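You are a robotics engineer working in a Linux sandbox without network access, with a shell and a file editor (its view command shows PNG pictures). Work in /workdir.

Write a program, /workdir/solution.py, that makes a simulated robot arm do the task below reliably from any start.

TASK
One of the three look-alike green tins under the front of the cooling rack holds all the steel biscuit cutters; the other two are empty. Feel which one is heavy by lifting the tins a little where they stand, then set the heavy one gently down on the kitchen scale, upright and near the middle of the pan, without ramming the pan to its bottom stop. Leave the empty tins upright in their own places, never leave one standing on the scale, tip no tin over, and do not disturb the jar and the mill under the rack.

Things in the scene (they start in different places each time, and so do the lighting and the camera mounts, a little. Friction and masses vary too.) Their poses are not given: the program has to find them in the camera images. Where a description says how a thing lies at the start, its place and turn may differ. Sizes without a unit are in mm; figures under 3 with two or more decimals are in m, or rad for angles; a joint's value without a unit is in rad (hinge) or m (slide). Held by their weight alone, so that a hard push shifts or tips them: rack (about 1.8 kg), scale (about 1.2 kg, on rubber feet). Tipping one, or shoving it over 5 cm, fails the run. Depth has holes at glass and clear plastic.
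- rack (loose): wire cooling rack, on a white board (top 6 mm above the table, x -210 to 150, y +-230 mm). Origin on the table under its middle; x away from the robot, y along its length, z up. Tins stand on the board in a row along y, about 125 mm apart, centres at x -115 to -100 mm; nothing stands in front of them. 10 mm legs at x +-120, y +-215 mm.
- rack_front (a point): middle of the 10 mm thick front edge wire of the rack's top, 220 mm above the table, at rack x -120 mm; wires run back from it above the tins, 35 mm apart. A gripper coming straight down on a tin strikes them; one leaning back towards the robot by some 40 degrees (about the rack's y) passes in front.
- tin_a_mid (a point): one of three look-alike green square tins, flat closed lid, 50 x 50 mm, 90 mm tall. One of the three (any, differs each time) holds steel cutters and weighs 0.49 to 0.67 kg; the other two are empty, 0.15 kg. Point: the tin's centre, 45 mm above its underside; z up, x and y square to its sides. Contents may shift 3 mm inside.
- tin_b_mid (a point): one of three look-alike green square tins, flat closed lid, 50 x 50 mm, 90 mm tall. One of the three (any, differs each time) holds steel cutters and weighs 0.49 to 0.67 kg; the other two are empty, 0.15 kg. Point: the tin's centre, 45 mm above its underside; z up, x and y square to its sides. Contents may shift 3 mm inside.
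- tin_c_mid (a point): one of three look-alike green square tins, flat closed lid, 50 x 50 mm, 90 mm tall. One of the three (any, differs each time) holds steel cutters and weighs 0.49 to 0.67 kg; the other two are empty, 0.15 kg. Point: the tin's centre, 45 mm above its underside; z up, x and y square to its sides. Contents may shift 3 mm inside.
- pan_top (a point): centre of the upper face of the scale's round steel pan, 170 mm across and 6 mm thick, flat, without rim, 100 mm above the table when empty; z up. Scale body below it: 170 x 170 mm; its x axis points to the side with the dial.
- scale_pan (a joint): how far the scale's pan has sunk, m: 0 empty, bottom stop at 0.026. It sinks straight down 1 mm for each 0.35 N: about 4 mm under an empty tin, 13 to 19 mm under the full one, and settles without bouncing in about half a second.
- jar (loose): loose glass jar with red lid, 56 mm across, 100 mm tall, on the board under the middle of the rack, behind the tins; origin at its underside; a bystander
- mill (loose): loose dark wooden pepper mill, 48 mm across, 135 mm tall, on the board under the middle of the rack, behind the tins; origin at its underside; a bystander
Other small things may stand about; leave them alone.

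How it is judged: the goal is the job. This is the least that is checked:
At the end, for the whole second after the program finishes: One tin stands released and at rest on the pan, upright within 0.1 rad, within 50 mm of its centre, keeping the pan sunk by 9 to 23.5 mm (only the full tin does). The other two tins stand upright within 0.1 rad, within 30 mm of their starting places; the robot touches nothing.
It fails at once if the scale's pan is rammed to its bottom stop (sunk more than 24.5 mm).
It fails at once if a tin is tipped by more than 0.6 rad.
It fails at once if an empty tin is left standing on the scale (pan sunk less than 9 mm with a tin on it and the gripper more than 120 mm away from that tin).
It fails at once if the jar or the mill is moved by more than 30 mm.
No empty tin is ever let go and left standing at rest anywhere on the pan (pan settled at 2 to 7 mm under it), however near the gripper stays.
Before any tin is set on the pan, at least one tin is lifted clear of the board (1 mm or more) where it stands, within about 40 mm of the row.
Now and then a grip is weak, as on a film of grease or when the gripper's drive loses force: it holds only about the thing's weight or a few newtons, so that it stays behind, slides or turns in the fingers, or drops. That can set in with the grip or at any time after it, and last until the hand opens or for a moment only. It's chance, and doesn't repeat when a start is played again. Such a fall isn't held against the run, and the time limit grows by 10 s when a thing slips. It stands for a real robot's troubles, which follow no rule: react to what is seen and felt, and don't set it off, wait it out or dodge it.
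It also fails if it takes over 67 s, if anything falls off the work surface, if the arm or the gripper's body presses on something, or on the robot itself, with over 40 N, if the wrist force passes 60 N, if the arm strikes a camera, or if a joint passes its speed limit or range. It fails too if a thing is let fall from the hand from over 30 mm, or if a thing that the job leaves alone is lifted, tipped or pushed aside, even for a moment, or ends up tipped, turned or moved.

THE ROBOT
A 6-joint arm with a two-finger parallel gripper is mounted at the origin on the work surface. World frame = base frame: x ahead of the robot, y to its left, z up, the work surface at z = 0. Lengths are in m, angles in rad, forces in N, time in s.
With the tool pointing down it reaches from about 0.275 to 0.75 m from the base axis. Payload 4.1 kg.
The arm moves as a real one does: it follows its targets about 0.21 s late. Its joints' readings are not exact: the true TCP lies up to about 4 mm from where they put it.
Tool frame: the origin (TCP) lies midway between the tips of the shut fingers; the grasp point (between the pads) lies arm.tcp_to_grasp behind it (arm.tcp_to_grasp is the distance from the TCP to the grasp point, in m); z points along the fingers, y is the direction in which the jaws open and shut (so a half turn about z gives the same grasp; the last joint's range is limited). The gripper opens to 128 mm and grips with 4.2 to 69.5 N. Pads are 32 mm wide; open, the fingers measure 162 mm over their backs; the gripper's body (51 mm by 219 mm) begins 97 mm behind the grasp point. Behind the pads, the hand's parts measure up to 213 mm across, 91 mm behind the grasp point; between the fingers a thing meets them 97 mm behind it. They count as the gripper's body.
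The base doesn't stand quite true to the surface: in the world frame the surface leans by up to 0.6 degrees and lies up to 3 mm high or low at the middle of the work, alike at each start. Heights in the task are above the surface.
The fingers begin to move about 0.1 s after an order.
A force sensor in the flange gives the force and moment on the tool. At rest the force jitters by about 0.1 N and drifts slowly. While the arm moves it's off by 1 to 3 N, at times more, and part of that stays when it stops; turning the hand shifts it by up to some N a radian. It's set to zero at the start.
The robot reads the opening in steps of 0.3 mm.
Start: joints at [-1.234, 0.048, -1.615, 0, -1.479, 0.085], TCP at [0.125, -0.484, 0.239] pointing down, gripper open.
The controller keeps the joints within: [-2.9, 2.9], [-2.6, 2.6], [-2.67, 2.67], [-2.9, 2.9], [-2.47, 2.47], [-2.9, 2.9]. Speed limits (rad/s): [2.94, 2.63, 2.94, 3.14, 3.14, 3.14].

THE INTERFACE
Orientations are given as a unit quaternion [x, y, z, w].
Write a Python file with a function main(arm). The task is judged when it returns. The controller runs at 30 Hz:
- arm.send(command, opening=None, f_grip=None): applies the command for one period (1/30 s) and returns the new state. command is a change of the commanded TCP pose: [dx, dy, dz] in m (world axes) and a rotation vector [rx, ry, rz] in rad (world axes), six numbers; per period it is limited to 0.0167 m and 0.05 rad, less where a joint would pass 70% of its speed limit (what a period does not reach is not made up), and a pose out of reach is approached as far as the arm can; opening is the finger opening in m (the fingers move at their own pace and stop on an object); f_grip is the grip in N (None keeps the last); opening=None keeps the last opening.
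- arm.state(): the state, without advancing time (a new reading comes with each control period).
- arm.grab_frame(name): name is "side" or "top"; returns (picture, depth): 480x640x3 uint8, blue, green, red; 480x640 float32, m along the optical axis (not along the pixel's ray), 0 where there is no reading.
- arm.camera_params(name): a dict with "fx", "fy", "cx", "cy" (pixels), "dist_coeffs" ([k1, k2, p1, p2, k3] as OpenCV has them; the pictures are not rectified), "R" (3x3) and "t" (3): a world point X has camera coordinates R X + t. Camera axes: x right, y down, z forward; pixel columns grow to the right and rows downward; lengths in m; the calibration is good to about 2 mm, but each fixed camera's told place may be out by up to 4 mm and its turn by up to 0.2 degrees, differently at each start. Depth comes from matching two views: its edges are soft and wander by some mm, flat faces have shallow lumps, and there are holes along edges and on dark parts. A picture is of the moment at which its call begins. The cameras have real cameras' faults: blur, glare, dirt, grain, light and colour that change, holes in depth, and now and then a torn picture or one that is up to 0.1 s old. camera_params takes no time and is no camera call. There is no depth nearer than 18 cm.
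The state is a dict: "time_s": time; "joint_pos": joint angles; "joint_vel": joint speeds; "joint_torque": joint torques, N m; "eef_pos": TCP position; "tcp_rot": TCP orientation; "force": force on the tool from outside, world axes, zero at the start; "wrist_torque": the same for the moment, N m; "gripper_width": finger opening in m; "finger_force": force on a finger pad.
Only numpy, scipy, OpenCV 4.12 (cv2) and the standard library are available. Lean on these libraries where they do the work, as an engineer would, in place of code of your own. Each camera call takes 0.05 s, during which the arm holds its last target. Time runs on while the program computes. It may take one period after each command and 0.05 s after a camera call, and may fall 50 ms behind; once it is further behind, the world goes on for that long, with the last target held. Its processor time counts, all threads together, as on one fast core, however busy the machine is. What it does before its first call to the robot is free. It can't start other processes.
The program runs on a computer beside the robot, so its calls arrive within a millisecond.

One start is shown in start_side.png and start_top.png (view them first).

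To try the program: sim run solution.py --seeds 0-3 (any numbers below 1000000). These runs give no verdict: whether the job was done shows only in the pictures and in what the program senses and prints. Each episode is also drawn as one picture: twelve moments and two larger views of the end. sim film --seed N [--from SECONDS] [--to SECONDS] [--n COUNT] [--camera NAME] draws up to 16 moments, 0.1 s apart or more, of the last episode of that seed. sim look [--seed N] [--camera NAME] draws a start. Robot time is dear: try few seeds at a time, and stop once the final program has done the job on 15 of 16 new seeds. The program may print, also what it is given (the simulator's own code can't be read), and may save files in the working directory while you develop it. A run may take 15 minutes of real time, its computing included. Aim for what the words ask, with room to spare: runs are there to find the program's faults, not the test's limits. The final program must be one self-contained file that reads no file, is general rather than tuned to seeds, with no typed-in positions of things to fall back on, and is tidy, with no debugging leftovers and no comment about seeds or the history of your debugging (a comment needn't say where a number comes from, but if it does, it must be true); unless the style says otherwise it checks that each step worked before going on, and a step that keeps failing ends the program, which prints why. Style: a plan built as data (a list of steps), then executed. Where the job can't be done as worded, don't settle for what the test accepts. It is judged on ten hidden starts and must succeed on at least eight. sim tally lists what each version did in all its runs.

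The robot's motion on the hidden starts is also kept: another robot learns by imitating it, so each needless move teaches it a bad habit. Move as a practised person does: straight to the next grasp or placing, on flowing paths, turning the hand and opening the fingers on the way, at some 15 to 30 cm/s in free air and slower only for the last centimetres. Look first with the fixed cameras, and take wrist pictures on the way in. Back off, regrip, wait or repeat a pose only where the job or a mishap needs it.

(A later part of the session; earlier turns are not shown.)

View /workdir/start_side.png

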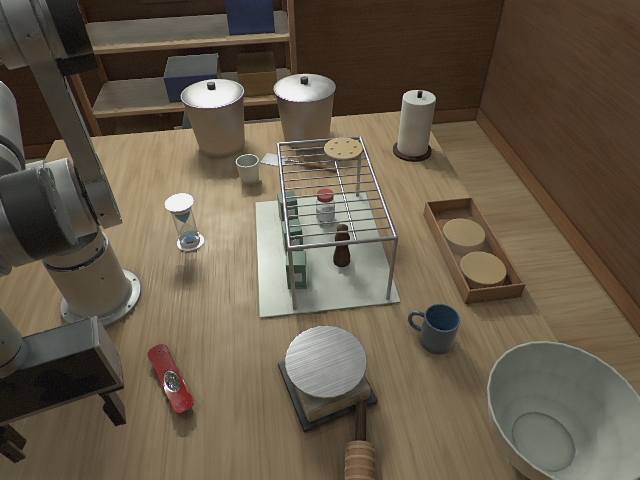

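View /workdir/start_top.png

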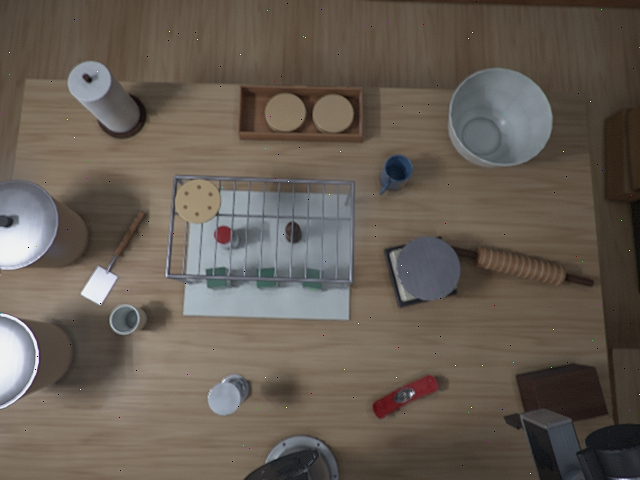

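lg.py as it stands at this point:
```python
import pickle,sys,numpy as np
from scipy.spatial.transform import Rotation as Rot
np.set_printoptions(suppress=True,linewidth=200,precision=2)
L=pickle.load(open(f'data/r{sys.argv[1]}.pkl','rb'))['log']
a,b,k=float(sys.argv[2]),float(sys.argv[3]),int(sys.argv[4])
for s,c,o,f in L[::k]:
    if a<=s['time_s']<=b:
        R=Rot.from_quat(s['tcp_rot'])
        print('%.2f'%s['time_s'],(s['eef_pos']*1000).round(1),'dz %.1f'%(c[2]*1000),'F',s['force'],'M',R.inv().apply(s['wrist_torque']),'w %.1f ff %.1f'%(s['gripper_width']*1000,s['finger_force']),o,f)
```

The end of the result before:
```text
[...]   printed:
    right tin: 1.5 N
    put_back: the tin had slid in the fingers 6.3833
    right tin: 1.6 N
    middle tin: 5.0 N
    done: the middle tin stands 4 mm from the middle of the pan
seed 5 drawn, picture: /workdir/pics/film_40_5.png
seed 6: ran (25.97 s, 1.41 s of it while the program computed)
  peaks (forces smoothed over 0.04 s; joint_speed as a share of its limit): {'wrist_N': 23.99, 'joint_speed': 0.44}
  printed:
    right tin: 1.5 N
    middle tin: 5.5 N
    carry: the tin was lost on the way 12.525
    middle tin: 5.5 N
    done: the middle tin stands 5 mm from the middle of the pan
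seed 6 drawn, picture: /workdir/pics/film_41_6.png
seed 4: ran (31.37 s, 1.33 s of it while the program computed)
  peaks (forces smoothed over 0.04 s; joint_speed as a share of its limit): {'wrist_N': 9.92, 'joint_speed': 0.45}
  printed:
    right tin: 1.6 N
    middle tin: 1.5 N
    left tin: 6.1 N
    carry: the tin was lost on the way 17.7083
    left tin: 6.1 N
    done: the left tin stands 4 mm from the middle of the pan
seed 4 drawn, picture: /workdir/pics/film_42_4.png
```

```bash
cd /workdir; python3 lg.py 5 4.8 6.5 1; python3 - <<'E'
import pickle,numpy as np
for s in (5,6):
    L=pickle.load(open(f'data/r{s}.pkl','rb'))['log']
    print(s,[(round(l[0]['time_s'],2),l[0]['force'].round(0).tolist()) for l in L if np.linalg.norm(l[0]['force'])>13])
E
```

View /workdir/pics/film_41_6.png

View /workdir/pics/film_42_4.png

```text
4.82 [601.4  19.4  63. ] dz 0.0 F [-3.53 -1.44 -1.97] M [-0.13 -0.9  -0.16] w 68.5 ff 0.0 None None
4.85 [601.5  19.3  63. ] dz 0.0 F [-3.62 -1.56 -1.64] M [-0.11 -0.89 -0.16] w 61.8 ff 0.0 None None
4.88 [601.6  19.4  62.9] dz 0.0 F [-4.99 -0.77 -0.94] M [ 0.39 -0.76 -0.17] w 54.7 ff 1.7 None None
4.92 [601.7  19.4  62.9] dz 0.0 F [-3.53 -2.86  1.68] M [-0.44 -0.65 -0.21] w 49.9 ff 39.9 None None
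4.95 [601.8  19.4  62.9] dz 0.0 F [-5.19 -0.58  2.95] M [-0.13 -0.72 -0.18] w 49.9 ff 39.9 None None
4.98 [601.9  19.4  62.9] dz 0.1 F [-5.47 -1.53  3.81] M [-0.25 -0.68 -0.2 ] w 49.9 ff 39.9 None None
5.02 [602.   19.3  62.9] dz 0.3 F [-5.42 -1.16  4.73] M [-0.29 -0.6  -0.21] w 49.9 ff 39.9 None None
5.05 [602.1  19.3  62.9] dz 0.7 F [-6.03 -1.46  5.14] M [-0.31 -0.56 -0.22] w 49.9 ff 39.9 None None
5.08 [602.1  19.3  62.9] dz 1.1 F [-5.35 -1.36  4.01] M [-0.32 -0.63 -0.21] w 49.9 ff 39.9 None None
5.12 [602.2  19.3  62.9] dz 1.5 F [-3.72 -1.51 -0.34] M [-0.2  -0.73 -0.2 ] w 49.9 ff 30.0 None None
5.15 [602.1  19.4  62.9] dz 1.7 F [-2.94 -0.82 -0.24] M [-0.07 -0.72 -0.18] w 49.9 ff 11.2 None None
5.18 [601.9  19.3  62.8] dz 2.0 F [-2.59 -1.23 -0.61] M [-0.01 -0.74 -0.18] w 49.9 ff 8.3 None None
5.22 [601.4  19.1  62.7] dz 1.9 F [-2.55 -1.5  -1.28] M [-0.04 -0.8  -0.18] w 49.9 ff 7.7 None None
5.25 [600.8  18.7  62.8] dz 1.6 F [-3.34 -1.18 -2.6 ] M [-0.09 -0.97 -0.15] w 49.9 ff 7.6 None None
5.28 [600.3  18.4  63.4] dz 1.3 F [-3.03 -1.58 -2.94] M [-0.09 -0.98 -0.16] w 49.9 ff 7.6 None None
5.32 [600.1  18.2  64.5] dz 0.9 F [-3.11 -1.36 -3.14] M [-0.1  -0.97 -0.15] w 49.9 ff 7.6 None None
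5.35 [600.2  18.1  66. ] dz 0.5 F [-3.07 -0.93 -3.59] M [-0.14 -0.97 -0.18] w 49.9 ff 7.6 None None
5.38 [600.5  18.1  67.9] dz 0.2 F [-3.21 -1.43 -3.64] M [-0.23 -0.98 -0.18] w 49.9 ff 7.6 None None
5.42 [601.   18.2  69.9] dz 0.1 F [-2.75 -1.83 -2.93] M [-0.24 -0.96 -0.18] w 49.9 ff 7.6 None None
5.45 [601.5  18.4  71.9] dz 0.0 F [-3.3  -1.79 -3.75] M [-0.25 -0.95 -0.19] w 49.9 ff 7.6 None None
5.48 [602.1  18.7  73.8] dz 0.0 F [-3.2  -2.28 -3.01] M [-0.25 -0.94 -0.2 ] w 49.9 ff 7.6 None None
5.52 [602.5  18.9  75.2] dz 0.0 F [-3.34 -1.93 -2.66] M [-0.24 -0.92 -0.18] w 49.9 ff 7.6 None None
5.55 [602.7  19.   76.1] dz 0.0 F [-2.51 -1.98 -3.81] M [-0.17 -1.02 -0.16] w 49.9 ff 40.0 None None
5.58 [602.6  19.1  76.6] dz 0.0 F [-2.7  -1.51 -3.57] M [-0.15 -1.03 -0.17] w 49.9 ff 40.0 None None
5.62 [602.4  19.1  76.6] dz 0.0 F [-3.02 -2.09 -3.8 ] M [-0.17 -1.05 -0.17] w 49.9 ff 40.0 None None
5.65 [602.1  19.1  76.4] dz 0.0 F [-3.78 -1.83 -4.43] M [-0.17 -1.08 -0.16] w 49.9 ff 40.0 None None
5.68 [601.9  19.1  76.3] dz 0.0 F [-3.11 -2.03 -3.46] M [-0.17 -1.06 -0.17] w 49.9 ff 40.0 None None
5.72 [601.7  19.   76.1] dz 0.0 F [-3.39 -1.62 -3.36] M [-0.17 -1.06 -0.16] w 49.9 ff 40.0 None None
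5.75 [601.6  19.   75.9] dz 0.0 F [-2.86 -1.6  -3.59] M [-0.14 -1.05 -0.16] w 49.9 ff 40.0 None None
5.78 [601.5  19.   75.7] dz 0.0 F [-3.05 -2.   -3.15] M [-0.16 -1.06 -0.15] w 49.9 ff 40.0 None None
5.82 [601.4  19.   75.6] dz 0.0 F [-3.39 -2.41 -3.15] M [-0.15 -1.06 -0.16] w 49.9 ff 40.0 None None
5.85 [601.3  19.   75.5] dz -0.1 F [-2.85 -2.14 -3.11] M [-0.14 -1.06 -0.15] w 49.9 ff 12.0 None 12.0
5.88 [601.3  19.   75.4] dz -0.3 F [-3.06 -1.83 -3.38] M [-0.14 -1.07 -0.15] w 49.9 ff 12.0 None 12.0
5.92 [601.3  19.   75.4] dz -0.6 F [-3.14 -1.95 -3.38] M [-0.15 -1.06 -0.15] w 49.9 ff 12.0 None 12.0
5.95 [601.2  19.   75.4] dz -0.8 F [-3.13 -1.92 -3.5 ] M [-0.14 -1.05 -0.15] w 49.9 ff 12.0 None 12.0
5.98 [601.2  19.   75.3] dz -1.1 F [-3.24 -1.79 -3.28] M [-0.13 -1.04 -0.15] w 49.9 ff 12.0 None 12.0
6.02 [601.2  19.   75.2] dz -1.2 F [-3.36 -1.69 -2.91] M [-0.13 -0.96 -0.16] w 49.9 ff 12.0 None 12.0
6.05 [601.3  19.   75.2] dz -1.3 F [-4.12 -2.29  1.29] M [-0.44 -0.7  -0.21] w 49.9 ff 12.0 None 12.0
6.08 [601.7  19.2  75.1] dz 0.0 F [-4.53 -2.17  2.49] M [-0.45 -0.66 -0.22] w 49.9 ff 12.0 None None
6.12 [602.3  19.4  75.1] dz 0.0 F [-6.58 -2.24  8.87] M [-0.79 -0.22 -0.3 ] w 49.9 ff 12.0 None None
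6.15 [602.8  19.6  75. ] dz 0.0 F [-8.04 -0.96 13.84] M [-0.53 -0.04 -0.29] w 49.9 ff 12.0 None None
6.18 [603.3  19.9  74.7] dz 0.0 F [-8.26 -0.89 16.57] M [-0.33  0.23 -0.29] w 49.9 ff 12.0 0.088 None
6.22 [603.7  20.1  74.5] dz 0.0 F [-10.04  -3.25  22.06] M [-0.98  0.71 -0.3 ] w 49.9 ff 12.0 0.088 None
6.25 [603.9  20.1  74.3] dz 0.0 F [-10.07  -3.21  21.86] M [-0.96  0.7  -0.29] w 49.9 ff 12.0 0.088 None
6.28 [603.4  20.   73.3] dz 0.0 F [-5.32 -2.56 -3.38] M [-0.27 -1.1  -0.15] w 52.5 ff 0.0 0.088 None
6.32 [602.8  19.9  72.5] dz 0.0 F [-3.79 -1.32 -1.9 ] M [-0.1  -0.85 -0.15] w 57.3 ff 0.0 0.088 None
6.35 [602.1  19.7  71.5] dz 0.0 F [-2.6  -2.03 -1.7 ] M [-0.11 -0.85 -0.14] w 63.0 ff 0.0 0.088 None
6.38 [601.4  19.6  70.5] dz 0.0 F [-3.55 -1.57 -2.45] M [-0.13 -0.94 -0.14] w 69.8 ff 0.0 0.088 None
6.42 [600.9  19.5  69.9] dz -0.1 F [-3.16 -1.28 -1.98] M [-0.1  -0.9  -0.13] w 76.5 ff 0.0 None None
6.45 [600.7  19.5  69.5] dz -0.3 F [-3.23 -1.69 -2.09] M [-0.1  -0.91 -0.14] w 82.2 ff 0.0 None None
6.48 [600.6  19.5  69.4] dz -0.7 F [-3.32 -1.36 -1.75] M [-0.1  -0.9  -0.14] w 85.1 ff 0.0 None None
5 [(6.15, [-8.0, -1.0, 14.0]), (6.18, [-8.0, -1.0, 17.0]), (6.22, [-10.0, -3.0, 22.0]), (6.25, [-10.0, -3.0, 22.0])]
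6 [(6.19, [-8.0, 1.0, 12.0]), (6.22, [-7.0, 0.0, 13.0]), (6.26, [-7.0, 1.0, 17.0]), (6.29, [-8.0, -0.0, 21.0]), (6.33, [-9.0, -0.0, 24.0]), (6.36, [-9.0, -0.0, 23.0]), (6.39, [-8.0, -0.0, 19.0])]
```

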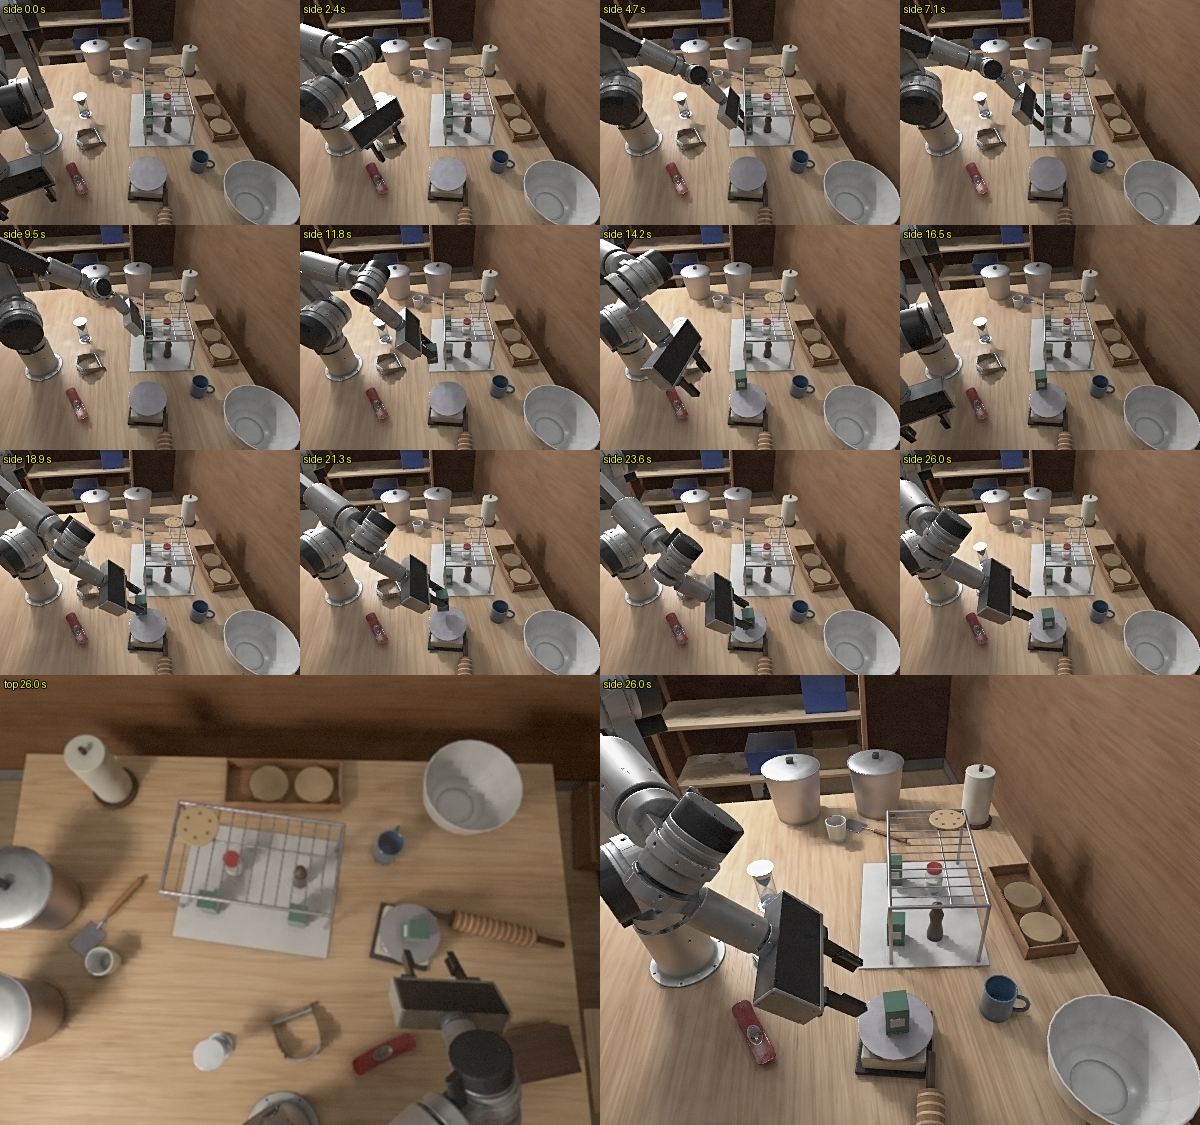

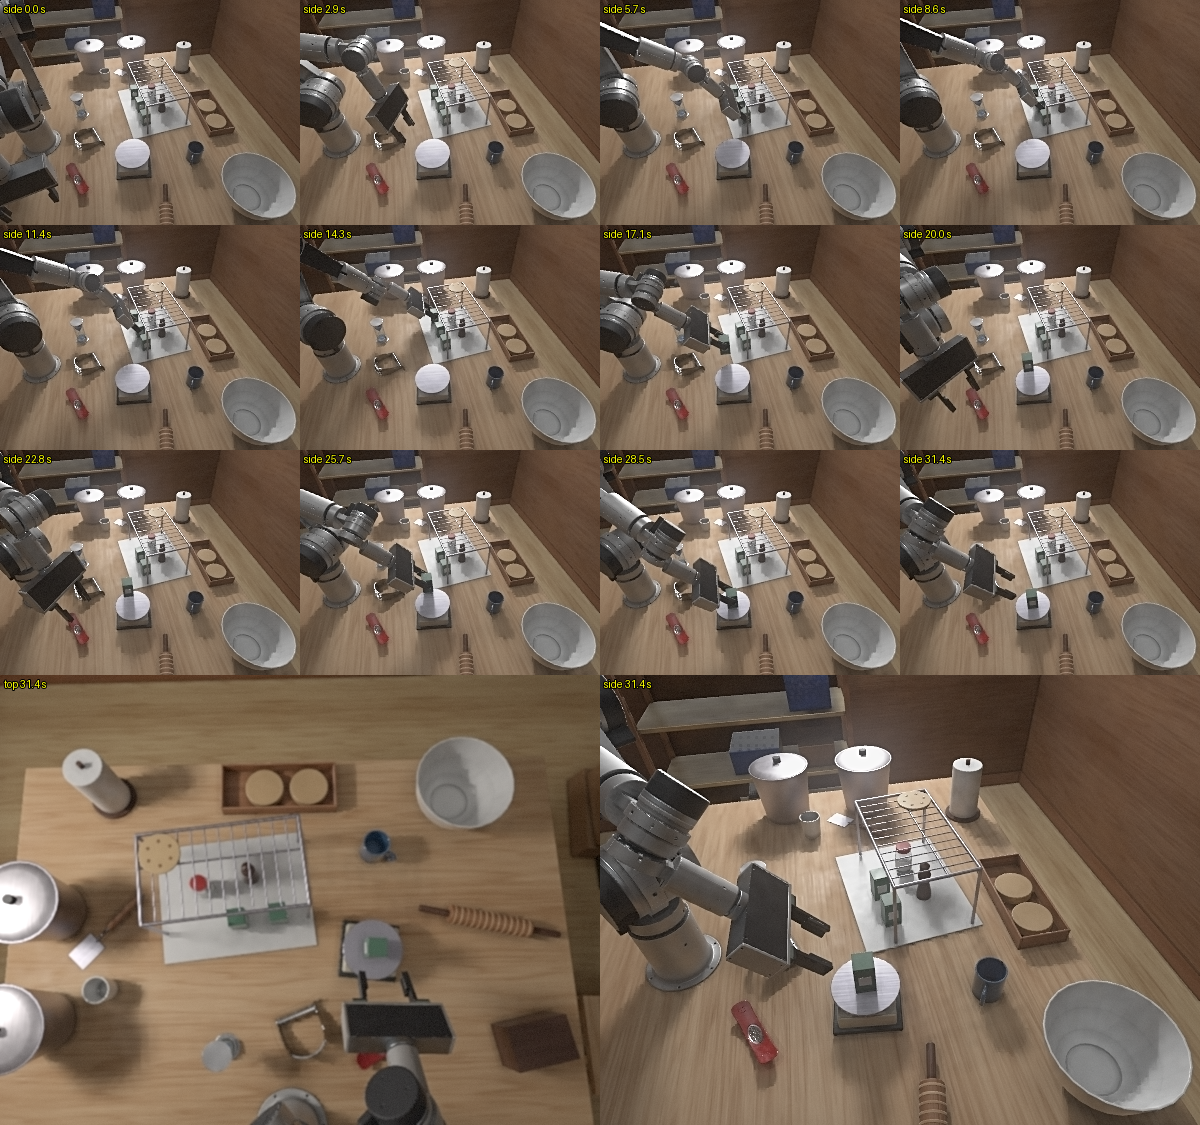

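```bash
cd /workdir; python3 lg.py 6 4.7 6.6 1
```

```text
4.72 [582.5 -29.4  66. ] dz -0.0 F [-1.81  1.07 -0.29] M [-0.04 -0.73  0.05] w 54.7 ff 2.3 None None
4.76 [582.5 -29.4  66. ] dz -0.0 F [-4.33 -0.44  3.62] M [-0.14 -0.62  0.03] w 53.4 ff 38.4 None None
4.79 [582.7 -29.4  66. ] dz -0.0 F [-4.36 -0.84  3.96] M [-0.17 -0.6   0.01] w 53.4 ff 38.4 None None
4.83 [582.8 -29.4  66. ] dz 0.1 F [-4.67 -0.46  4.46] M [-0.19 -0.54  0.01] w 53.4 ff 38.4 None None
4.86 [582.9 -29.4  66. ] dz 0.3 F [-4.95 -0.94  5.71] M [-0.23 -0.46  0.  ] w 53.4 ff 38.4 None None
4.89 [583.  -29.4  66. ] dz 0.7 F [-4.73 -0.71  5.94] M [-0.23 -0.4  -0.  ] w 53.4 ff 38.4 None None
4.92 [583.  -29.5  66. ] dz 1.1 F [-4.84 -0.73  4.75] M [-0.22 -0.5   0.  ] w 53.4 ff 38.4 None None
4.96 [583.  -29.5  66. ] dz 1.5 F [-4.12 -0.79  2.09] M [-0.23 -0.71  0.02] w 53.4 ff 38.4 None None
4.99 [583.  -29.5  66. ] dz 1.7 F [-2.65 -0.39  1.43] M [-0.01 -0.51  0.06] w 53.4 ff 38.3 None None
5.03 [582.9 -29.5  66. ] dz 2.0 F [-1.66 -0.26  1.54] M [ 0.1  -0.3   0.09] w 53.4 ff 38.3 None None
5.06 [582.4 -29.6  66. ] dz 1.9 F [-1.91 -0.29 -0.16] M [ 0.1  -0.61  0.1 ] w 53.4 ff 38.3 None None
5.09 [581.7 -30.   66.1] dz 1.6 F [-2.74 -0.99 -3.11] M [-0.03 -1.03  0.05] w 53.4 ff 38.3 None None
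5.12 [581.  -30.4  66.5] dz 1.3 F [-2.04 -1.46 -4.02] M [-0.07 -1.03  0.06] w 53.4 ff 38.3 None None
5.16 [580.7 -30.7  67.4] dz 0.9 F [-2.56 -0.93 -3.74] M [-0.07 -1.06  0.06] w 53.4 ff 38.3 None None
5.19 [580.7 -30.7  68.8] dz 0.5 F [-2.84 -0.87 -3.7 ] M [-0.06 -1.04  0.07] w 53.4 ff 38.3 None None
5.22 [581.  -30.6  70.7] dz 0.2 F [-3.43 -1.14 -3.53] M [-0.05 -1.03  0.06] w 53.4 ff 38.3 None None
5.26 [581.5 -30.5  72.7] dz 0.1 F [-2.64 -0.62 -3.77] M [-0.05 -1.01  0.07] w 53.4 ff 38.4 None None
5.29 [582.1 -30.3  74.8] dz -0.0 F [-2.46 -0.43 -2.72] M [-0.04 -0.97  0.06] w 53.4 ff 38.3 None None
5.33 [582.7 -30.   76.7] dz -0.0 F [-2.42 -1.03 -3.25] M [-0.04 -0.96  0.07] w 53.4 ff 38.3 None None
5.36 [583.2 -29.9  78.2] dz -0.0 F [-1.75 -0.44 -3.27] M [-0.03 -0.95  0.08] w 53.4 ff 38.3 None None
5.39 [583.5 -29.7  79.2] dz -0.0 F [-2.29 -0.83 -2.6 ] M [-0.02 -0.95  0.06] w 53.4 ff 38.3 None None
5.42 [583.6 -29.6  79.8] dz -0.0 F [-2.34 -0.63 -2.11] M [-0.03 -0.94  0.07] w 53.4 ff 38.3 None None
5.46 [583.4 -29.6  79.9] dz -0.0 F [-2.86 -0.94 -0.86] M [-0.   -0.81  0.17] w 50.2 ff 0.4 None None
5.49 [583.1 -29.6  79.6] dz -0.0 F [-2.31 -0.53 -2.52] M [-0.   -0.99  0.05] w 49.9 ff 18.1 None None
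5.53 [582.9 -29.7  79.5] dz -0.0 F [-2.42 -0.48 -1.71] M [-0.04 -0.89  0.05] w 49.9 ff 12.4 None None
5.56 [582.6 -29.7  79.2] dz -0.0 F [-2.69 -1.43 -2.42] M [-0.06 -1.04  0.06] w 49.9 ff 40.0 None None
5.59 [582.5 -29.7  79. ] dz -0.0 F [-2.5  -0.7  -2.32] M [-0.05 -1.02  0.04] w 49.9 ff 40.0 None None
5.62 [582.4 -29.7  78.8] dz -0.0 F [-2.3  -1.04 -2.48] M [-0.04 -0.97  0.06] w 49.9 ff 40.0 None None
5.66 [582.3 -29.7  78.7] dz -0.0 F [-2.08 -1.09 -2.66] M [-0.04 -0.99  0.05] w 49.9 ff 40.0 None None
5.69 [582.2 -29.7  78.6] dz -0.1 F [-2.65 -0.69 -2.11] M [-0.04 -0.98  0.06] w 49.9 ff 12.0 None 12.0
5.72 [582.1 -29.8  78.5] dz -0.3 F [-2.31 -0.54 -2.52] M [-0.04 -0.98  0.05] w 49.9 ff 12.0 None 12.0
5.76 [582.1 -29.7  78.5] dz -0.6 F [-2.64 -0.53 -2.5 ] M [-0.04 -0.99  0.05] w 49.9 ff 12.0 None 12.0
5.79 [582.1 -29.7  78.4] dz -0.8 F [-2.63 -1.15 -2.55] M [-0.04 -0.99  0.05] w 49.9 ff 12.0 None 12.0
5.83 [582.1 -29.7  78.4] dz -1.1 F [-2.31 -0.92 -2.63] M [-0.04 -0.98  0.05] w 49.9 ff 12.0 None 12.0
5.86 [582.  -29.8  78.2] dz -1.2 F [-2.38 -0.69 -2.65] M [-0.04 -0.98  0.06] w 49.9 ff 12.0 None 12.0
5.89 [582.1 -29.7  78.1] dz -1.3 F [-2.19 -1.29 -2.83] M [-0.05 -1.    0.05] w 49.9 ff 12.0 None 12.0
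5.92 [582.3 -29.6  77.9] dz -1.3 F [-2.49 -0.72 -2.06] M [-0.06 -0.97  0.05] w 49.9 ff 12.0 None 12.0
5.96 [582.6 -29.4  77.5] dz -1.3 F [-2.19 -0.72 -1.94] M [-0.04 -0.95  0.06] w 49.9 ff 12.0 None 12.0
5.99 [582.7 -29.3  76.9] dz -1.3 F [-2.34 -0.06 -2.25] M [-0.04 -0.95  0.05] w 49.9 ff 12.0 None 12.0
6.03 [582.8 -29.1  75.9] dz -1.2 F [-2.54 -1.2  -2.22] M [-0.02 -0.96  0.05] w 49.9 ff 12.0 None 12.0
6.06 [582.7 -29.1  74.7] dz -1.1 F [-2.59 -0.48 -2.01] M [-0.02 -0.96  0.06] w 49.9 ff 12.0 None 12.0
6.09 [582.5 -29.   73.3] dz -0.8 F [-2.82 -1.29 -0.9 ] M [-0.03 -0.98  0.05] w 49.9 ff 12.0 None 12.0
6.12 [582.2 -29.1  71.8] dz -0.5 F [-2.73 -0.96 -2.26] M [-0.04 -0.98  0.05] w 49.9 ff 12.0 None 12.0
6.16 [582.  -29.2  70.2] dz -0.3 F [-2.37 -0.56 -2.43] M [-0.04 -0.98  0.05] w 49.9 ff 12.0 None 12.0
6.19 [581.8 -29.2  68.9] dz -0.1 F [-8.32  0.77 11.73] M [-0.13  0.18 -0.05] w 49.9 ff 12.0 None 12.0
6.22 [582.4 -29.1  68.2] dz -0.0 F [-6.96  0.43 12.68] M [-0.15  0.32 -0.06] w 49.9 ff 12.0 None None
6.26 [582.9 -29.   67.9] dz -0.0 F [-6.84  1.13 16.73] M [-0.18  0.62 -0.07] w 49.9 ff 12.0 None None
6.29 [583.4 -28.9  67.7] dz -0.0 F [-7.91 -0.15 20.63] M [-0.47  0.88 -0.09] w 49.9 ff 12.0 None None
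6.33 [583.9 -28.9  67.7] dz -0.0 F [-9.46 -0.4  23.66] M [-0.51  1.04 -0.05] w 49.9 ff 12.0 0.088 None
6.36 [584.2 -28.9  67.7] dz -0.0 F [-9.03 -0.06 22.52] M [-0.5   0.92 -0.06] w 49.9 ff 12.0 0.088 None
6.39 [584.4 -28.9  67.7] dz -0.0 F [-8.28 -0.4  19.44] M [-0.43  0.74 -0.07] w 49.9 ff 12.0 0.088 None
6.42 [583.8 -29.1  67. ] dz -0.0 F [-3.89 -0.59 -2.3 ] M [-0.11 -0.97  0.07] w 52.5 ff 0.0 0.088 None
6.46 [583.4 -29.2  66.5] dz -0.0 F [-2.11 -1.01 -0.9 ] M [-0.03 -0.76  0.06] w 57.3 ff 0.0 0.088 None
6.49 [582.8 -29.2  65.7] dz -0.0 F [-2.21 -0.23 -0.69] M [-0.02 -0.75  0.05] w 63.0 ff 0.0 0.088 None
6.53 [582.2 -29.4  65. ] dz -0.0 F [-3.34 -0.87 -1.96] M [-0.06 -0.86  0.07] w 69.8 ff 0.0 0.088 None
6.56 [581.8 -29.5  64.6] dz 0.2 F [-2.88 -0.96 -1.23] M [-0.04 -0.81  0.05] w 76.5 ff 0.0 0.088 None
6.59 [581.5 -29.5  64.3] dz 0.4 F [-2.47 -0.78 -1.37] M [-0.04 -0.81  0.06] w 82.2 ff 0.0 0.088 None
```

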